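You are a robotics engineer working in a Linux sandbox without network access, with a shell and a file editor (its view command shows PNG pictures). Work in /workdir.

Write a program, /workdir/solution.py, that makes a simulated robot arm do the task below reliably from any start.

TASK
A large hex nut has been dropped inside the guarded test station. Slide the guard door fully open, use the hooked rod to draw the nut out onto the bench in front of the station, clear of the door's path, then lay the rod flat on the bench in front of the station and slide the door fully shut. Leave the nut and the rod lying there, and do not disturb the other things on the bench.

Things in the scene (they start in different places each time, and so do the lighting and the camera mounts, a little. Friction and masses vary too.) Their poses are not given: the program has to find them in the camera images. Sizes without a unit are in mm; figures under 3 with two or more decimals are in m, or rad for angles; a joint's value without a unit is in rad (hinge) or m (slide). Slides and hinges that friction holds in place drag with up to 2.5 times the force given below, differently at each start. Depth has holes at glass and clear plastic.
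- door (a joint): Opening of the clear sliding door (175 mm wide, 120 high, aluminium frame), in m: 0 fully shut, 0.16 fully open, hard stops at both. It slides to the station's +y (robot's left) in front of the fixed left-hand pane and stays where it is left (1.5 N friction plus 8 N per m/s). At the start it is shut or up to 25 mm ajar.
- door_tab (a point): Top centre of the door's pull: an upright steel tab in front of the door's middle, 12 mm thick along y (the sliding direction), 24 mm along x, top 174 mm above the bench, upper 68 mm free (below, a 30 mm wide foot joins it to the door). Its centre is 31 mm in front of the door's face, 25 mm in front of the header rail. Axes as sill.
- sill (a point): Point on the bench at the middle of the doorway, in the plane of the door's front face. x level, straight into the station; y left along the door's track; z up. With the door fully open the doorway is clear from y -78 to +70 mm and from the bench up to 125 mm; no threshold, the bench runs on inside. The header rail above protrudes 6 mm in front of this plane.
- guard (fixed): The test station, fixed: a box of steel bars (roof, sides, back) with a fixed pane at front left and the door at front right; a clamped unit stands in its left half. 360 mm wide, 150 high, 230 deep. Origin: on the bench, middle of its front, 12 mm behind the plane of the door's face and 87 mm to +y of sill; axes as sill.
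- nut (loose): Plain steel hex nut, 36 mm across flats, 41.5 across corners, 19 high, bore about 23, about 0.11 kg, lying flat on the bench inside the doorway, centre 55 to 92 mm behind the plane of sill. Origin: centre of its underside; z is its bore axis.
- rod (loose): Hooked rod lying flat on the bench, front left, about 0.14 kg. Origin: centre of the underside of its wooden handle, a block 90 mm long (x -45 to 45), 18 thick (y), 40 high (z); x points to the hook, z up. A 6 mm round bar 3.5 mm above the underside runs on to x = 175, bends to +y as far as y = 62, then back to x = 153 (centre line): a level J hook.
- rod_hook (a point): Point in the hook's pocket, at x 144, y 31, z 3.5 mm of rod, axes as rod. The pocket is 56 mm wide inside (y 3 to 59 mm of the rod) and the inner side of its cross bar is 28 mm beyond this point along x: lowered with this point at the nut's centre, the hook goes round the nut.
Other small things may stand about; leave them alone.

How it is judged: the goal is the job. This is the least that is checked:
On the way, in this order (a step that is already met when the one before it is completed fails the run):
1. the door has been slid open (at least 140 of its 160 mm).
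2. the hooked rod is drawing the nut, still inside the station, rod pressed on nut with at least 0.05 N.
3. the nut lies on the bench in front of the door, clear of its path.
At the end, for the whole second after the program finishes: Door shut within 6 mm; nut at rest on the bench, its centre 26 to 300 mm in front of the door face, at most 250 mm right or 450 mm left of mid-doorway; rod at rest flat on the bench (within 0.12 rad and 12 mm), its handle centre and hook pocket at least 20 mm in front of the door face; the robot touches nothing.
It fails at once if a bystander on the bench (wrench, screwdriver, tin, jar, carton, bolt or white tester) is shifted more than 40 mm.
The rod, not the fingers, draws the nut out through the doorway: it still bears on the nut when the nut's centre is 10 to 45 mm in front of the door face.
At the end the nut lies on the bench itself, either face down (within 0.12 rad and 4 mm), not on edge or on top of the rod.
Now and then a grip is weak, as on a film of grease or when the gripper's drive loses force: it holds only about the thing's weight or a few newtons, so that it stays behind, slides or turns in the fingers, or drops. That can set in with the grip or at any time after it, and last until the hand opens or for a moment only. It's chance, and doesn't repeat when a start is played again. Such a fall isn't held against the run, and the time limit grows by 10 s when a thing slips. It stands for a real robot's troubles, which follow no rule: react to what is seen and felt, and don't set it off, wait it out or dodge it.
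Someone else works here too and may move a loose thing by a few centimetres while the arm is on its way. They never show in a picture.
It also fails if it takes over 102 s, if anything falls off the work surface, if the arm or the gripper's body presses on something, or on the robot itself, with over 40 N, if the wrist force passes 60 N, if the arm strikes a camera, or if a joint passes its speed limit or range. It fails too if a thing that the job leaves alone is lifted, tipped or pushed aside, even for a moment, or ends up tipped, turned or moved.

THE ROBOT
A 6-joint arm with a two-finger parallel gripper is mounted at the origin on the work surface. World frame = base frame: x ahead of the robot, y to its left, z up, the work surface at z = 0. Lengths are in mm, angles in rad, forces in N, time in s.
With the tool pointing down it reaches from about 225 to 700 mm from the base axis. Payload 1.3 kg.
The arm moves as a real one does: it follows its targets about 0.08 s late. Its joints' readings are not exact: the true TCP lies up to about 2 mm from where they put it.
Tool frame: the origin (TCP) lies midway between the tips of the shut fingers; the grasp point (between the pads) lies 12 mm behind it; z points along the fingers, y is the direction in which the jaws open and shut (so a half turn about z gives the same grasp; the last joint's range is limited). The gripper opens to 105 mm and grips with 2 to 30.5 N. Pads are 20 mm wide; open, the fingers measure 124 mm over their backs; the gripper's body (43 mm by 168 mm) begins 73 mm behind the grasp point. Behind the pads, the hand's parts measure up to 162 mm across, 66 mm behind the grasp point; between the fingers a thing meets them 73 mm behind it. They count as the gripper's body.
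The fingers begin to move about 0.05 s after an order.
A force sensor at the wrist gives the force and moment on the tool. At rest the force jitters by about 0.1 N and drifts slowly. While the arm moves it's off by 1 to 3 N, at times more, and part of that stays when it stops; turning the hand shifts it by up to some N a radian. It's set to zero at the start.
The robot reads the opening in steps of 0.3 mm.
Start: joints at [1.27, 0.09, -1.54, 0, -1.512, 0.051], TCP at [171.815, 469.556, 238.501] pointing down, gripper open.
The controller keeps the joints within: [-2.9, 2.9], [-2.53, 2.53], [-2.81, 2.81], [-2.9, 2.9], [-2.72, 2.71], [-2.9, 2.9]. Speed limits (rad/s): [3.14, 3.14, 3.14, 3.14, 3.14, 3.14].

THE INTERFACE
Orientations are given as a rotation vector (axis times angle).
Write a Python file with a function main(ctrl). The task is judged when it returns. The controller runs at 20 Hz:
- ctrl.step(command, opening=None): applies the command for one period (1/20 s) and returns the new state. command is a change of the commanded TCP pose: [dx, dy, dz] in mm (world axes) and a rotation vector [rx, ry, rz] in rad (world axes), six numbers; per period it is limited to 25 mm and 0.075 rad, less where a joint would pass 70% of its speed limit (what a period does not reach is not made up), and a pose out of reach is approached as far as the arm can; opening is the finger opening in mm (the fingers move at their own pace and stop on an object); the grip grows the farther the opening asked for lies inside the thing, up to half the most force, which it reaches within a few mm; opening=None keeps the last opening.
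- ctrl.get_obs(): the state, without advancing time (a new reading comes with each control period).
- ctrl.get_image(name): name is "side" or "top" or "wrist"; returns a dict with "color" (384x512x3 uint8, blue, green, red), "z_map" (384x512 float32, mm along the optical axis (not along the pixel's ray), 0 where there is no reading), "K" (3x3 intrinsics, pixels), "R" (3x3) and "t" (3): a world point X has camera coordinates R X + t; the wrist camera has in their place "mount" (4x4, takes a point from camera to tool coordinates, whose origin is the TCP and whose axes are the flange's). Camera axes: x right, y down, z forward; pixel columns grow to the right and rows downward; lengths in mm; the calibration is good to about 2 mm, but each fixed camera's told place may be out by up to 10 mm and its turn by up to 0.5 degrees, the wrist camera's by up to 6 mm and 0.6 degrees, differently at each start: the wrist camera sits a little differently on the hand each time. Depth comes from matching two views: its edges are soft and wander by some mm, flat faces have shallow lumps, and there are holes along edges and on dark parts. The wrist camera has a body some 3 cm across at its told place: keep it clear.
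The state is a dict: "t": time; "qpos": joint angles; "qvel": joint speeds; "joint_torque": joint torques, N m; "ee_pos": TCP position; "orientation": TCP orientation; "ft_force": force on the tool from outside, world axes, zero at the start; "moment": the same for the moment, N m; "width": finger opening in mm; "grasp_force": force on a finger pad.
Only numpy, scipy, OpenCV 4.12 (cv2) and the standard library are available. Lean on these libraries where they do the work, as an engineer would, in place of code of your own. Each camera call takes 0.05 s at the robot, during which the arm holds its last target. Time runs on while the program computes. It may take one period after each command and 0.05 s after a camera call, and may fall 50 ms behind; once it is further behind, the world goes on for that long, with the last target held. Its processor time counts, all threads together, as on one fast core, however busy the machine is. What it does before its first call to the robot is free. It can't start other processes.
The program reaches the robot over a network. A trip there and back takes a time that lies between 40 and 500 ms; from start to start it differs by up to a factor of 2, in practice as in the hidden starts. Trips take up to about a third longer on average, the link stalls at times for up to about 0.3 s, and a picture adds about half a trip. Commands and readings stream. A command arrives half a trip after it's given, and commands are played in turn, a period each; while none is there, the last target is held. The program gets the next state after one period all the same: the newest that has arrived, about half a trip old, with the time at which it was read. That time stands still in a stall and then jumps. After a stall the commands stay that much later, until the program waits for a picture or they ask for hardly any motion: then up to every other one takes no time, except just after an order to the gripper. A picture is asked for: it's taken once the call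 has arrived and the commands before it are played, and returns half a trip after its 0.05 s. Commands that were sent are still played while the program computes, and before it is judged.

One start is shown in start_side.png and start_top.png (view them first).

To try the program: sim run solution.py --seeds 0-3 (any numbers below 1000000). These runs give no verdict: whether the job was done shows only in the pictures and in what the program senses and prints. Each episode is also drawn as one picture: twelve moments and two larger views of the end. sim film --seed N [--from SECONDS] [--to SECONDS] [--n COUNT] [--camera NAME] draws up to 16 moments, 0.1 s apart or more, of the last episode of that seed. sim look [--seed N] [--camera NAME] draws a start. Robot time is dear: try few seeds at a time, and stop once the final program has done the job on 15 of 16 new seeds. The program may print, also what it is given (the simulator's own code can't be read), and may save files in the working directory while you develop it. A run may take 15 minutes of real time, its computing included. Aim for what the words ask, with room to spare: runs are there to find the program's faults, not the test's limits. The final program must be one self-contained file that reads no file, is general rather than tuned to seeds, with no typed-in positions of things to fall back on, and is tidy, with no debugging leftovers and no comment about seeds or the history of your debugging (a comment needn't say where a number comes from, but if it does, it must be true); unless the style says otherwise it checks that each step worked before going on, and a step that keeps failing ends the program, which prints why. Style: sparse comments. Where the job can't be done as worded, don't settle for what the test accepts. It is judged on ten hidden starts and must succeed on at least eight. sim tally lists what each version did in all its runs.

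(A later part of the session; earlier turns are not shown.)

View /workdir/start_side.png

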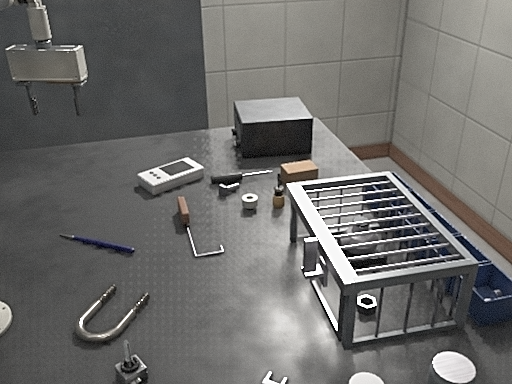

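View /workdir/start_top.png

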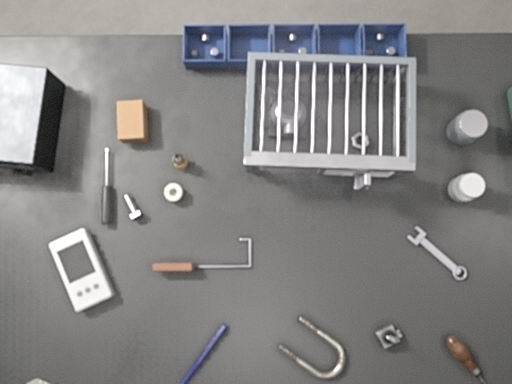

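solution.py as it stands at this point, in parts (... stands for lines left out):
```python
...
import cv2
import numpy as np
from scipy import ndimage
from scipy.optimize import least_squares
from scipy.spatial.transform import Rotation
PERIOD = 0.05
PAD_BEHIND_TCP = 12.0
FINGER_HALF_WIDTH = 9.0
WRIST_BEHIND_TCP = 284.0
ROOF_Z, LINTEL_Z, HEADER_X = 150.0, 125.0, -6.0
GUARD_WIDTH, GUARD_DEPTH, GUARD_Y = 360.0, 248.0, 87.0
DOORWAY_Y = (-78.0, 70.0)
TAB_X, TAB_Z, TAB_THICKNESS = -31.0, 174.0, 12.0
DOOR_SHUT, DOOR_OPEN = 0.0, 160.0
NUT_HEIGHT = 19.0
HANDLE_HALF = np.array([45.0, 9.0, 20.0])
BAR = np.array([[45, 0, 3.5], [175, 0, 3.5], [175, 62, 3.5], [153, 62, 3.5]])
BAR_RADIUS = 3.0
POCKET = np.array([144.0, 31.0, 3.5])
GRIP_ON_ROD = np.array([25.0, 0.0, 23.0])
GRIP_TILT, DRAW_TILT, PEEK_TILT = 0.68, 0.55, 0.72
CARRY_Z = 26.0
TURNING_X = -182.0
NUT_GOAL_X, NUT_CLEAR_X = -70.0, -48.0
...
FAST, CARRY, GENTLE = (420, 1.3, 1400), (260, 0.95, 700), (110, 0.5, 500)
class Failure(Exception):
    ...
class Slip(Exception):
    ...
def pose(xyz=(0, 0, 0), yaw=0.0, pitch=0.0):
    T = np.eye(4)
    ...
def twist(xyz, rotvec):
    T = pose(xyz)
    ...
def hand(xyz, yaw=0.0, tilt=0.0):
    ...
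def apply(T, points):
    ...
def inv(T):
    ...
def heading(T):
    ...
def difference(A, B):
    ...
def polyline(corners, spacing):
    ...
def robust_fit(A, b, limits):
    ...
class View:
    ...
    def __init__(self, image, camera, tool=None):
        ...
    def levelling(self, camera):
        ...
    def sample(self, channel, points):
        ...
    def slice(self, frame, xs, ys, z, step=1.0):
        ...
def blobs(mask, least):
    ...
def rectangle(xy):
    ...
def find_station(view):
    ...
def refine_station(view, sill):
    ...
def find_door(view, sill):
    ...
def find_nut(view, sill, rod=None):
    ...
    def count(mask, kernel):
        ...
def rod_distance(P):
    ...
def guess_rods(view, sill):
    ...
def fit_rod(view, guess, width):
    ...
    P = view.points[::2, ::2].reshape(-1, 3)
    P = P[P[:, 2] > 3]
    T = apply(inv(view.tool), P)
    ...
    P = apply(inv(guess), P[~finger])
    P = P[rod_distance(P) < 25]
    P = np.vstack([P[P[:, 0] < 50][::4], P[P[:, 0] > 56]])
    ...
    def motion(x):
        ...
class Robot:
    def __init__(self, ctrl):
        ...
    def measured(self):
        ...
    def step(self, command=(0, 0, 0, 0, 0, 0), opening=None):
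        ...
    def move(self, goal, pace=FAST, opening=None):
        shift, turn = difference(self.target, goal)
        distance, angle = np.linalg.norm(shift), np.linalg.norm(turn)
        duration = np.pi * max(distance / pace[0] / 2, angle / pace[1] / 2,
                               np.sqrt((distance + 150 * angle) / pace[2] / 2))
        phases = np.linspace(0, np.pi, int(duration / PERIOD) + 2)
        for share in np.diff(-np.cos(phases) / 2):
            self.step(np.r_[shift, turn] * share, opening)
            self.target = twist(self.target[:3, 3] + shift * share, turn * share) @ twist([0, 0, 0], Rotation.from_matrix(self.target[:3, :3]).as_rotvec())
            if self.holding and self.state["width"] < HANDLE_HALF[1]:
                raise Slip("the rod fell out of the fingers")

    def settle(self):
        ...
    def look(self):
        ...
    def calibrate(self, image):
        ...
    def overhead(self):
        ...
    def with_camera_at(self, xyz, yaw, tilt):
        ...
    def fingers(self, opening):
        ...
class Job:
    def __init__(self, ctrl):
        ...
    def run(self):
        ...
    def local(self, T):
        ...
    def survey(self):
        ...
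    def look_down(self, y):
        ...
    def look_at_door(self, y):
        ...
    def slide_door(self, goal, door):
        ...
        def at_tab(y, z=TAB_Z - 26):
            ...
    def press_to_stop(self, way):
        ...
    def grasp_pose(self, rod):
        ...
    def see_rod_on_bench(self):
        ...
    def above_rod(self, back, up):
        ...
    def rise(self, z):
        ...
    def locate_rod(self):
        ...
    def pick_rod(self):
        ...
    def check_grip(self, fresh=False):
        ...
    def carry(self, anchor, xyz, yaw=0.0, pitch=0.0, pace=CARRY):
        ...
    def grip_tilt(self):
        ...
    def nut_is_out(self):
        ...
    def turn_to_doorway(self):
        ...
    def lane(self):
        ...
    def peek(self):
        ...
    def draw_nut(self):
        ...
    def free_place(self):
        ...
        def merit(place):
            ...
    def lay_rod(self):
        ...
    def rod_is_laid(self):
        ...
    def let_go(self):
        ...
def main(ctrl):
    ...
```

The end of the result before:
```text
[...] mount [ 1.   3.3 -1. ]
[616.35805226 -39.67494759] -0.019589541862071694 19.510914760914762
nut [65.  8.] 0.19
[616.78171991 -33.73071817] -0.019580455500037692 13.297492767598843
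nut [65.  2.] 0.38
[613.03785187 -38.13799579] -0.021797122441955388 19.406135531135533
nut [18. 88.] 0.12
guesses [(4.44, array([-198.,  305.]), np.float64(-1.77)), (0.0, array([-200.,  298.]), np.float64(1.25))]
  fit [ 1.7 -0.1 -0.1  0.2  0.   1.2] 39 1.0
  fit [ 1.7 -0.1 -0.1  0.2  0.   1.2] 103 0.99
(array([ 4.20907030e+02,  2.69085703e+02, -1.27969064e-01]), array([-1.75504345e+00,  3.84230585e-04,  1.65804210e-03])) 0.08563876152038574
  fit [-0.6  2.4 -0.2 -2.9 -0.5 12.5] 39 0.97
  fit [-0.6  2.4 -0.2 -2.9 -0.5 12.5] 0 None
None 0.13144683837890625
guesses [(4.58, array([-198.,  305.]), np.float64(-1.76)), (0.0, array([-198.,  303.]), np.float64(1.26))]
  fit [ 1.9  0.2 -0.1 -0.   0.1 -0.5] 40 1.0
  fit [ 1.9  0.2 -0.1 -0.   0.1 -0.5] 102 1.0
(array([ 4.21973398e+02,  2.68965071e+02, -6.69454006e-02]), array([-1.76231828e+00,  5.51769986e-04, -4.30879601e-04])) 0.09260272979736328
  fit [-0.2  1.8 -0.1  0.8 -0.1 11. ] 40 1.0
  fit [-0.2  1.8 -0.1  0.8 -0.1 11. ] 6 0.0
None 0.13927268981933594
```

```bash
cd /workdir; python3 - <<'E'
s=open('solution.py').read()
a=s.index("            self.target = twist(self.target[:3, 3] + shift");b=s.index("\n",a)
s=s[:a]+"            self.target = twist(self.target[:3, 3] + shift * share, turn * share) @ pose(-self.target[:3, 3]) @ self.target"+s[b:]
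s=s.replace("""            self.target = twist(self.target[:3, 3] + shift * share, turn * share) @ pose(-self.target[:3, 3]) @ self.target""","""            xyz = self.target[:3, 3]
            self.target = twist(xyz + shift * share, turn * share) @ pose(-xyz) @ self.target""")
open('solution.py','w').write(s)
E
cat solution.py tail.py > dev.py; sim run dev.py --seeds 1
```

```text
seed 1: ran (45.59 s, 0.42 s of it while the program computed)
  peaks (forces smoothed over 0.04 s; joint_speed as a share of its limit): {'wrist_N': 15.55, 'joint_speed': 0.7}
  printed:
    look t=0.4 [array([-0.002, -0.008, -0.009]), array([-0.,  0.,  0.])] [ 1.27  0.09 -1.54  0.   -1.51  0.05] 105.049 0.0
    mount [ 0.9  3.4 -1. ]
    guesses [(1.64, array([-201.,  302.]), np.float64(-1.77)), (-0.9, array([-201.,  302.]), np.float64(1.45))]
    look t=3.6 [array([1.00e-03, 6.34e-01, 1.37e+00]), array([-0.   , -0.003,  0.   ])] [-0.02  0.07 -1.62 -0.   -1.15  0.01] 59.899 0.0
    nut [65.  8.] 0.56
    sill [616.1 -39.3] -0.021 rough [608.1 -38. ] -0.029 door 17.964759959141983
      press 159.1 -0.1 12.040000000000001 15.248283594846725
      press 161.3 -0.2 12.040000000000001 15.248018950223923
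      press 162.8 1.4 12.040000000000001 15.249212086200714
      press 162.8 5.0 12.040000000000001 15.272383689880371
    look t=11.9 [array([ 0.955, -0.482,  1.86 ]), array([ 0.001, -0.003, -0.001])] [ 0.3   0.15 -1.54 -0.1  -1.17  0.35] 59.899 0.0
    door 163.40525231719877
    look t=14.5 [array([-0.85 ,  0.383, -1.726]), array([0.003, 0.   , 0.001])] [ 0.83  0.69 -1.25 -0.34 -1.79  2.62] 80.066 0.0
    guesses [(4.43, array([-200.,  306.]), np.float64(-1.76)), (0.0, array([-201.,  304.]), np.float64(1.26))]
      fit [ 1.8  0.2 -0.1  0.2  0.1  0. ] 39 1.0
      fit [ 1.8  0.2 -0.1  0.2  0.1  0. ] 103 1.0
    rod [-2.005e+02  3.042e+02 -1.000e-01] [-1.741e+00  1.000e-03  2.000e-03]
    look t=15.5 [array([ 0.149,  0.846, -0.319]), array([0.   , 0.001, 0.   ])] [ 0.8   0.67 -1.37 -0.35 -1.68  2.63] 59.899 0.0
    guesses [(4.52, array([-200.,  305.]), np.float64(-1.76)), (0.0, array([-205.,  286.]), np.float64(1.26))]
      fit [ 1.2  0.2 -0.1  0.2 -0.  -0.8] 34 1.0
      fit [ 1.2  0.2 -0.1  0.2 -0.  -0.8] 103 0.99
    rod [-2.002e+02  3.039e+02 -1.000e-01] [-1.744 -0.     0.002]
    look t=17.7 [array([-0.276, -1.147, -0.256]), array([-0.001,  0.001, -0.001])] [ 0.78  0.64 -1.46 -0.36 -1.63  2.63] 18.06 15.2
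      fit [-1.3 -0.8 -1.3 -0.2  0.5  1.2] 21 1.0
      fit [-1.3 -0.8 -1.3 -0.2  0.5  1.2] 104 0.94
      moved in hand [[-1.8, 0.8, 0.2], [-2.6, -0.6, 0.4]] [ 0.413 -0.106 -0.062]
    look t=21.1 [array([-0.287,  1.233,  0.563]), array([-0.   , -0.   ,  0.001])] [-0.09 -0.35 -2.48  0.08 -0.42 -0.13] 18.06 15.2
      fit [-0.1  0.4  0.  -0.1 -0.1 -0.2] 21 1.0
      fit [-0.1  0.4  0.  -0.1 -0.1 -0.2] 105 0.93
      moved in hand [[-1.8, 0.4, 0.1], [-2.5, -0.7, 0.3]] [ 0.011  0.382 -0.016]
    look t=22.5 [array([ 0.407, -0.902, -0.603]), array([ 0.001,  0.002, -0.002])] [-0.09 -0.01 -2.23  0.22 -0.21 -0.27] 18.06 15.2
      fit [ 0.2 -0.3 -0.   0.1  0.   0.3] 21 1.0
      fit [ 0.2 -0.3 -0.   0.1  0.   0.3] 105 0.89
      moved in hand [[-1.7, 0.7, 0.3], [-2.5, -0.7, 0.4]] [ 0.017  0.443 -0.016]
    nut [64.  9.] 0.96
    look t=24.2 [array([ 0.05,  0.4 , -0.01]), array([ 0.   , -0.   ,  0.001])] [-0.07  0.14 -2.03  0.04 -0.42 -0.07] 18.06 15.2
      fit [ 1.1  0.2  0.1 -0.1  0.   0.1] 21 1.0
      fit [ 1.1  0.2  0.1 -0.1  0.   0.1] 30 0.97
      moved in hand [[-0.8, 0.6, 0.9], [-1.7, -1.0, 1.1]] [ 0.008  0.341 -0.005]
    look t=27.7 [array([ 0.275, -0.142,  0.841]), array([-0.   , -0.002, -0.   ])] [-0.09 -0.41 -2.45  0.06 -0.55 -0.1 ] 18.06 15.2
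      fit [-1.  -0.2 -0.   0.2 -0.  -0.1] 21 1.0
      fit [-1.  -0.2 -0.   0.2 -0.  -0.1] 102 0.9
      moved in hand [[-1.6, 0.8, 0.4], [-2.4, -0.7, 0.5]] [ 0.013  0.348 -0.015]
    nut [-72.  13.] 0.97
    place [-200.  200.]
    look t=30.9 [array([-0.221,  0.072, -0.284]), array([ 0.001, -0.   ,  0.   ])] [ 0.67  0.41 -1.77 -0.51 -1.46  2.46] 18.06 15.2
      fit [-0.3  0.1  0.1 -0.1  0.1 -0.1] 21 1.0
      fit [-0.3  0.1  0.1 -0.1  0.1 -0.1] 105 0.92
      moved in hand [[-1.8, 0.7, 0.1], [-2.6, -0.6, 0.4]] [ 0.425 -0.036 -0.075]
    look t=33.3 [array([0.21 , 0.702, 0.627]), array([ 0.001, -0.001,  0.001])] [ 0.75  0.42 -1.62 -0.47 -1.6   2.45] 80.066 0.0
    guesses [(4.2, array([-198.,  202.]), np.float64(-1.59)), (0.01, array([-198.,  199.]), np.float64(1.47))]
      fit [ 2.   0.  -0.1  0.1  0.1 -0.6] 40 1.0
      fit [ 2.   0.  -0.1  0.1  0.1 -0.6] 103 1.0
    rod [-1.976e+02  2.000e+02 -1.000e-01] [-1.577e+00  1.000e-03  1.000e-03]
    look t=36.2 [array([-0.517, -0.791, -0.299]), array([-0.002, -0.002,  0.   ])] [ 0.29  0.14 -1.55 -0.1  -1.16  0.33] 59.899 0.0
    door 163.0840380549683
      press 2.9 -0.1 12.040000000000001 15.245484709739685
      press 2.5 3.9 12.040000000000001 15.267641097307205
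      press 2.5 7.2 12.040000000000001 15.284481346607208
    look t=44.2 [array([0.902, 0.137, 1.606]), array([-0.   , -0.002, -0.   ])] [-0.03  0.09 -1.59  0.   -1.15 -0.01] 59.899 0.0
    door 2.7416934619506965
    Done: the nut is out, the rod lies on the bench and the door is shut.
    END t 44.1667
    d/r_77426.pkl
seed 1 drawn, picture: /workdir/pics/film_4_1.png
1 run
```

View /workdir/pics/film_4_1.png

```bash
cd /workdir; cat > sheet.py <<'E'
import pickle,sys,cv2,numpy as np
L=pickle.load(open(sys.argv[1],'rb'));P=L['pics']
if len(sys.argv)>2: P=[p for p in P if 'obs' in p and float(sys.argv[2])<=p['obs']['t']<=float(sys.argv[3])]
I=[]
for p in P:
    c=p['color'].copy();cv2.putText(c,'%.1f'%p['obs']['t'] if 'obs' in p else '',(5,25),0,.8,(0,255,255),2);I.append(c)
n=4 if len(I)<=16 else 6
while len(I)%n:I.append(I[0]*0)
M=np.vstack([np.hstack(I[k:k+n]) for k in range(0,len(I),n)])
cv2.imwrite('m.png',cv2.resize(M,None,fx=1900/M.shape[1],fy=1900/M.shape[1],interpolation=cv2.INTER_AREA))
E
python3 sheet.py d/r_77426.pkl
```

View /workdir/m.png

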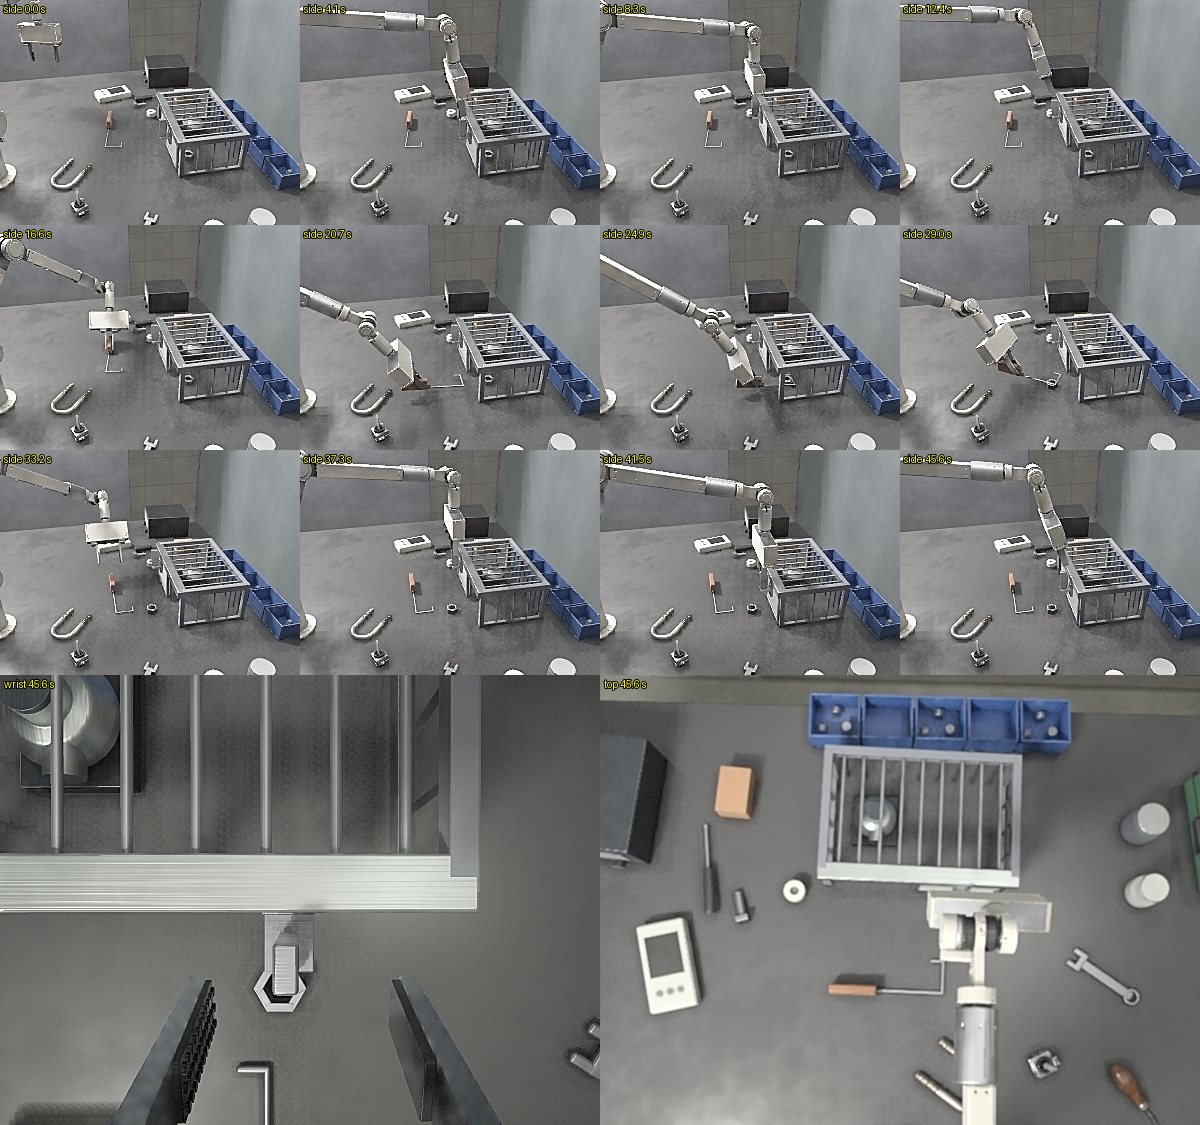

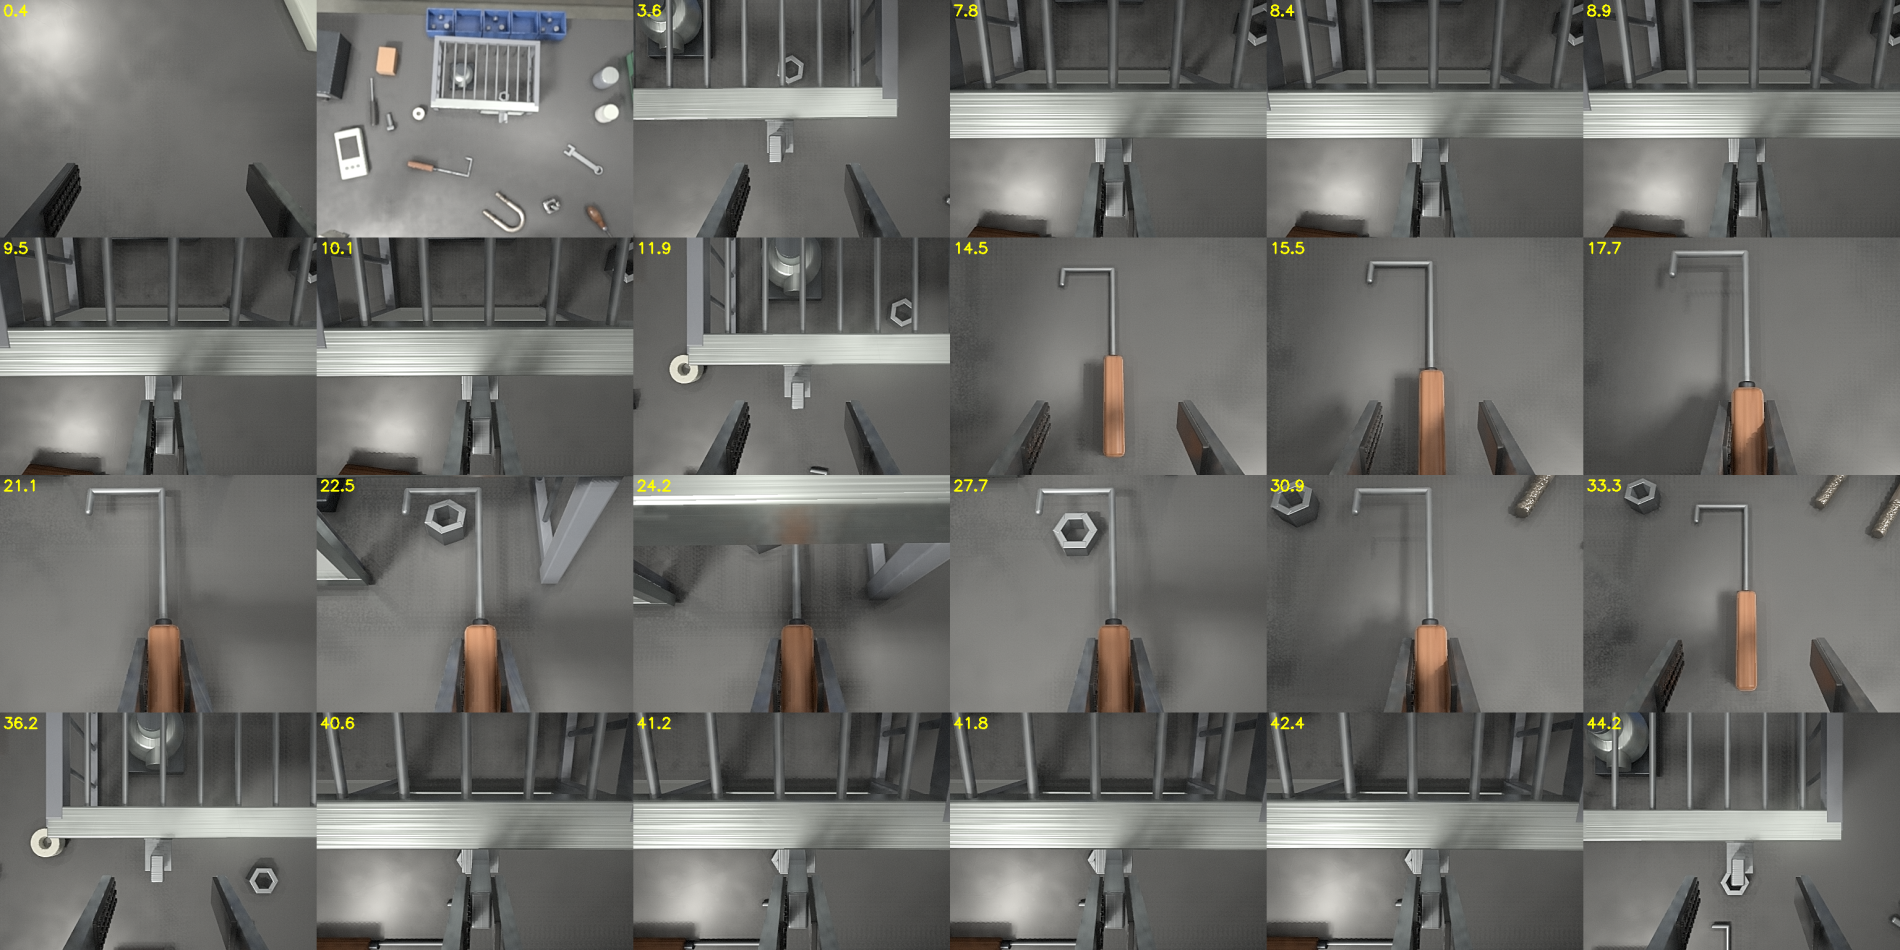

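```bash
cd /workdir; cat > chk.py <<'E'
from solution import *
import pickle,sys,io,contextlib
for f in sys.argv[1:]:
    L=pickle.load(open(f,'rb'));P=L['pics']
    with contextlib.redirect_stdout(io.StringIO()):
        class C:
            def get_obs(s): return P[0]['obs']
        r=Robot(C());M=r.calibrate(P[0])
        im=P[1];Cm=np.eye(4);Cm[:3,:3]=im['R'];Cm[:3,3]=im['t'];s0=find_station(View(im,inv(Cm)))
        p=[p for p in P[2:] if p['name']=='wrist'][0];T=twist(p['obs']['ee_pos'],p['obs']['orientation']);v=View(p,T@M,T);S=refine_station(v,s0)
    O=[l[2] for l in L['log']];t=np.array([o['t'] for o in O])
    T=np.array([inv(S)@twist(o['ee_pos'],o['orientation']) for o in O])
    def dist(pt):
        c=(T@np.r_[pt,1])[:,:3];d=np.hypot(np.maximum(-6-c[:,0],0),np.maximum(np.maximum(c[:,2]-151,125-c[:,2]),0));k=d.argmin();return d[k].round(1),t[k],c[k].round()
    Q=np.array([o['qpos'] for o in O]);V=abs(np.array([o['qvel'] for o in O]));F=np.linalg.norm([o['ft_force'] for o in O],axis=1)
    print(f,'cam',dist(M[:3,3]),'body',min((dist([21.5,0,z]) for z in range(-160,-80,5)),key=lambda a:a[0]))
    print('  qv',V.max(0).round(2),t[V.argmax(0)].round(1),'q3',Q[:,2].min().round(2),'q5',Q[:,4].max().round(2),'q6',Q[:,5].max().round(2),'F',F.max().round(1),t[F.argmax()])
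    c=v.points.reshape(-1,3);c=apply(inv(S),c[abs(c[:,2]-174)<4]);c=c[(abs(c[:,0]+31)<20)&(abs(c[:,1]-12)<30)];print('  tab',c.mean(0).round(1))
E
python3 chk.py d/r_77426.pkl
```

```text
d/r_77426.pkl cam (np.float64(62.2), np.float64(24.5667), array([-45., -19., 200.])) body (np.float64(55.0), np.float64(23.6833), array([-61., -21., 140.]))
  qv [0.98 0.78 0.81 1.39 0.82 2.19] [ 2.1 36.7 36.7 20.3 19.7 20.2] q3 -2.53 q5 -0.21 q6 2.65 F 17.8 39.85
  tab [-31.4  18.1 173.8]
```

```bash
cd /workdir; python3 - <<'E'
import pickle,numpy as np
L=pickle.load(open('d/r_77426.pkl','rb'))
for c,op,o in L['log']:
    if 37.2<o['t']<40.7 or 4.6<o['t']<5.6: print(o['t'],op,c[:3].round(1),o['ee_pos'].round(1),o['ft_force'].round(1),round(o['width'],1),round(o['grasp_force'],1))
E
```

```text
4.6083 None [ 0.   0.  -4.9] [586.7 -21.4 181.5] [-1.7 -0.2  1. ] 45.2 0.0
4.6667 None [ 0.   0.  -3.8] [586.2 -21.2 174.7] [-1.8 -0.8 -0.4] 45.2 0.0
4.7 None [ 0.   0.  -2.4] [585.8 -21.1 170.3] [-1.7 -1.1 -0.7] 45.2 0.0
4.75 None [ 0.   0.  -0.8] [585.3 -21.  163.7] [-1.9  0.2  0.4] 45.2 0.0
4.8083 0 [0. 0. 0.] [584.7 -20.9 156.8] [-2.5  0.   0.1] 45.2 0.0
4.8583 0 [0. 0. 0.] [584.4 -20.8 152.2] [-2.2  0.5 -0.2] 45.2 0.0
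4.9083 0 [0. 0. 0.] [584.2 -20.7 149.1] [-2.6 -0.1 -0.6] 45.2 0.0
4.9583 0 [0. 0. 0.] [584.2 -20.7 147.7] [-3.  -0.4 -0.4] 44.5 0.0
5.0167 0 [0. 0. 0.] [584.5 -20.7 147.6] [-2.5 -0.2  0.3] 37.3 0.0
5.05 0 [0. 0. 0.] [584.5 -20.7 147.5] [-2.6 -0.1  0.1] 31.0 0.0
5.0833 0 [0. 0. 0.] [584.5 -20.7 147.5] [-2.6  0.2  0.1] 23.8 0.0
5.15 0 [0. 0. 0.] [584.5 -20.4 147.5] [-2.3 -1.   0.4] 12.0 15.1
5.2083 0 [0. 0. 0.] [584.5 -20.4 147.5] [-2.4 -0.4  0.2] 12.0 15.2
5.2583 0 [0. 0. 0.] [584.5 -20.4 147.5] [-2.6 -0.3  0.3] 12.0 15.2
5.3083 0 [0. 0. 0.] [584.5 -20.5 147.5] [-2.5 -0.3  0.2] 12.0 15.2
5.3583 None [0.  0.2 0. ] [584.5 -20.5 147.5] [-2.5 -0.2  0.1] 12.0 15.2
5.4167 None [0.  0.6 0. ] [584.5 -20.5 147.5] [-2.3 -0.3  0.1] 12.0 15.2
5.45 None [0.  1.1 0. ] [584.5 -20.4 147.5] [-2.6 -0.4  0. ] 12.0 15.2
5.5083 None [0.  1.5 0. ] [584.5 -20.4 147.5] [-2.4 -0.4  0.1] 12.0 15.2
5.55 None [0.  1.9 0. ] [584.5 -20.4 147.5] [-2.5 -0.8  0.2] 12.0 15.2
37.225 None [ 0.  -0.  -3.8] [589.  124.9 173.3] [-2.4 -0.1  0.7] 45.2 0.0
37.2667 None [ 0.  -0.  -2.4] [588.5 124.8 168.1] [-3.1  0.2  0.9] 45.2 0.0
37.3167 None [ 0.  -0.  -0.8] [588.1 124.7 162.1] [-2.6  0.9 -0.2] 45.2 0.0
37.3583 0 [0. 0. 0.] [587.9 124.6 157.4] [-2.6  0.8  0.4] 45.2 0.0
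37.4167 0 [0. 0. 0.] [587.5 124.6 152. ] [-1.9  0.9  0.7] 45.2 0.0
37.4583 0 [0. 0. 0.] [587.4 124.5 149.2] [-2.   0.2  0.3] 45.2 0.0
37.5167 0 [0. 0. 0.] [587.3 124.5 147.3] [-2.3 -0.1  0. ] 44.5 0.0
37.55 0 [0. 0. 0.] [587.4 124.5 147.1] [-2.4  0.1  0. ] 41.2 0.0
37.6167 0 [0. 0. 0.] [587.6 124.6 147.1] [-2.3  0.2  0.2] 29.2 0.0
37.675 0 [0. 0. 0.] [587.6 124.6 147.2] [-2.3  0.1  0.3] 16.6 0.0
37.7167 0 [0. 0. 0.] [587.6 124.1 147.1] [-4.9 -2.8  2.1] 12.0 15.2
37.7417 0 [0. 0. 0.] [587.6 124.1 147.1] [-5.2 -1.7  1.5] 12.0 15.2
37.8167 0 [0. 0. 0.] [587.6 124.1 147.1] [-5.3 -1.3  1.3] 12.0 15.2
37.8667 0 [0. 0. 0.] [587.6 124.1 147.1] [-5.4 -1.5  1.3] 12.0 15.2
37.9 None [-0.  -0.2 -0. ] [587.6 124.1 147.1] [-5.3 -1.4  1.4] 12.0 15.2
37.9667 None [-0.  -0.6 -0. ] [587.6 124.1 147.1] [-5.3 -1.4  1.3] 12.0 15.2
38.0083 None [-0.  -0.9 -0. ] [587.6 124.1 147.1] [-5.  -1.5  1.4] 12.0 15.2
38.075 None [-0.  -1.3 -0. ] [587.6 124.1 147.1] [-5.2 -1.4  1.5] 12.0 15.2
38.1 None [-0.  -1.7 -0. ] [587.6 124.1 147.1] [-5.3 -1.   1.5] 12.0 15.2
38.1667 None [-0. -2. -0.] [587.6 124.1 147.1] [-5.5  0.5  1.8] 12.0 15.2
38.2167 None [-0.  -2.3 -0. ] [587.6 124.  147.1] [-6.3  2.5  2.3] 12.0 15.2
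38.2667 None [-0.1 -2.7 -0. ] [587.6 123.9 147.1] [-6.8  4.1  4.4] 12.0 15.3
38.3167 None [-0.1 -3.  -0. ] [587.6 122.9 147.1] [-10.    3.9   6.9] 12.0 15.3
38.3667 None [-0.1 -3.3 -0. ] [587.5 121.4 147.1] [-8.5  3.7  7. ] 12.0 15.3
38.4167 None [-0.1 -3.6 -0. ] [587.5 119.2 147.1] [-7.8  5.   6.1] 12.0 15.3
38.4667 None [-0.1 -3.9 -0. ] [587.4 116.6 147.1] [-8.   4.9  6.1] 12.0 15.3
38.5167 None [-0.1 -4.1 -0. ] [587.3 113.7 147.1] [-7.3  4.5  6. ] 12.0 15.3
38.5667 None [-0.1 -4.4 -0. ] [587.2 110.5 147.1] [-7.3  4.3  5.8] 12.0 15.3
38.6167 None [-0.1 -4.6 -0. ] [587.1 107.  147.1] [-7.7  4.5  5.9] 12.0 15.3
38.6667 None [-0.1 -4.8 -0. ] [587.  103.3 147.1] [-8.5  4.8  6.3] 12.0 15.3
38.7167 None [-0.1 -4.9 -0. ] [586.9  99.2 147.1] [-8.8  4.5  6.8] 12.0 15.3
38.7667 None [-0.1 -5.1 -0. ] [586.8  94.9 147.1] [-8.7  4.6  7.4] 12.0 15.3
38.8083 None [-0.1 -5.2 -0. ] [586.6  91.2 147.1] [-7.8  4.3  7.2] 12.0 15.3
38.8667 None [-0.1 -5.3 -0. ] [586.5  85.7 147.1] [-8.9  4.6  5.7] 12.0 15.3
38.9167 None [-0.1 -5.4 -0. ] [586.3  80.8 147.1] [-9.9  4.7  6.3] 12.0 15.3
38.95 None [-0.1 -5.4 -0. ] [586.2  77.4 147.1] [-10.1   5.2   6.5] 12.0 15.3
39.0167 None [-0.1 -5.5 -0. ] [586.   70.5 147.1] [-10.6   5.7   7. ] 12.0 15.3
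39.0667 None [-0.1 -5.5 -0. ] [585.9  65.2 147.1] [-10.4   5.    6.5] 12.0 15.3
39.1 None [-0.1 -5.4 -0. ] [585.8  61.7 147.1] [-10.    5.5   7.4] 12.0 15.3
39.15 None [-0.1 -5.4 -0. ] [585.6  56.2 147.1] [-10.7   4.3   7. ] 12.0 15.3
39.2083 None [-0.1 -5.3 -0. ] [585.4  49.8 147.1] [-11.1   5.5   7.5] 12.0 15.3
39.2667 None [-0.1 -5.2 -0. ] [585.2  43.4 147.1] [-11.4   4.8   7.8] 12.0 15.3
39.3083 None [-0.1 -5.1 -0. ] [585.1  38.9 147.1] [-12.2   5.1   7.8] 12.0 15.3
39.3667 None [-0.1 -4.9 -0. ] [584.9  32.5 147.1] [-11.6   5.    7.7] 12.0 15.3
39.4167 None [-0.1 -4.8 -0. ] [584.7  27.2 147.1] [-12.    4.9   7.4] 12.0 15.3
39.4583 None [-0.1 -4.6 -0. ] [584.6  22.8 147.1] [-11.5   6.1   7.6] 12.0 15.3
39.525 None [-0.1 -4.4 -0. ] [584.4  15.9 147.1] [-12.    4.7   7.5] 12.0 15.3
39.5667 None [-0.1 -4.1 -0. ] [584.3  11.7 147.1] [-12.3   4.1   7.9] 12.0 15.3
39.6167 None [-0.1 -3.9 -0. ] [584.1   6.9 147.1] [-11.6   3.6   8.2] 12.0 15.3
39.6667 None [-0.1 -3.6 -0. ] [584.    2.2 147.1] [-12.2   4.5   8.3] 12.0 15.3
39.7083 None [-0.1 -3.3 -0. ] [583.9  -1.5 147.1] [-13.1   4.6   8.6] 12.0 15.3
39.7667 None [-0.1 -3.  -0. ] [583.7  -6.5 147.1] [-12.7   4.7   9.6] 12.0 15.2
39.8083 None [-0.1 -2.7 -0. ] [583.6  -9.8 147.1] [-13.4   4.8   9.6] 12.0 15.2
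39.85 None [-0.  -2.3 -0. ] [583.5 -12.9 147.1] [-14.5   4.3   9.3] 12.0 15.2
39.85 None [-0. -2. -0.] [583.5 -12.9 147.1] [-14.5   4.3   9.3] 12.0 15.2
39.9667 None [-0.  -1.7 -0. ] [583.3 -20.7 147.1] [-13.8   3.9   9.1] 12.0 15.2
40.0083 None [-0.  -1.3 -0. ] [583.2 -23.  147.1] [-13.9   3.1   8.4] 12.0 15.2
40.0583 None [-0.  -0.9 -0. ] [583.2 -24.4 147.1] [-13.2   3.4   8.6] 12.0 15.2
40.1167 None [-0.  -0.6 -0. ] [583.2 -25.7 147.1] [-13.4   4.7   8.6] 12.0 15.2
40.1667 None [-0.  -0.2 -0. ] [583.1 -27.4 147.1] [-12.3   4.6   8.1] 12.0 15.2
40.2167 None [0. 0. 0.] [583.  -29.2 147.1] [-11.2   4.6   7.8] 12.0 15.2
40.2667 None [0. 0. 0.] [583.  -30.8 147.1] [-10.6   4.1   7.9] 12.0 15.2
40.3083 None [0. 0. 0.] [583.  -31.9 147.1] [-10.7   3.9   7.9] 12.0 15.2
40.3583 None [0. 0. 0.] [582.9 -32.8 147.1] [-10.9   3.2   7.7] 12.0 15.2
40.6833 None [-0.  -0.5  0. ] [582.9 -33.5 147.1] [-10.8   3.8   7.7] 12.0 15.2
```

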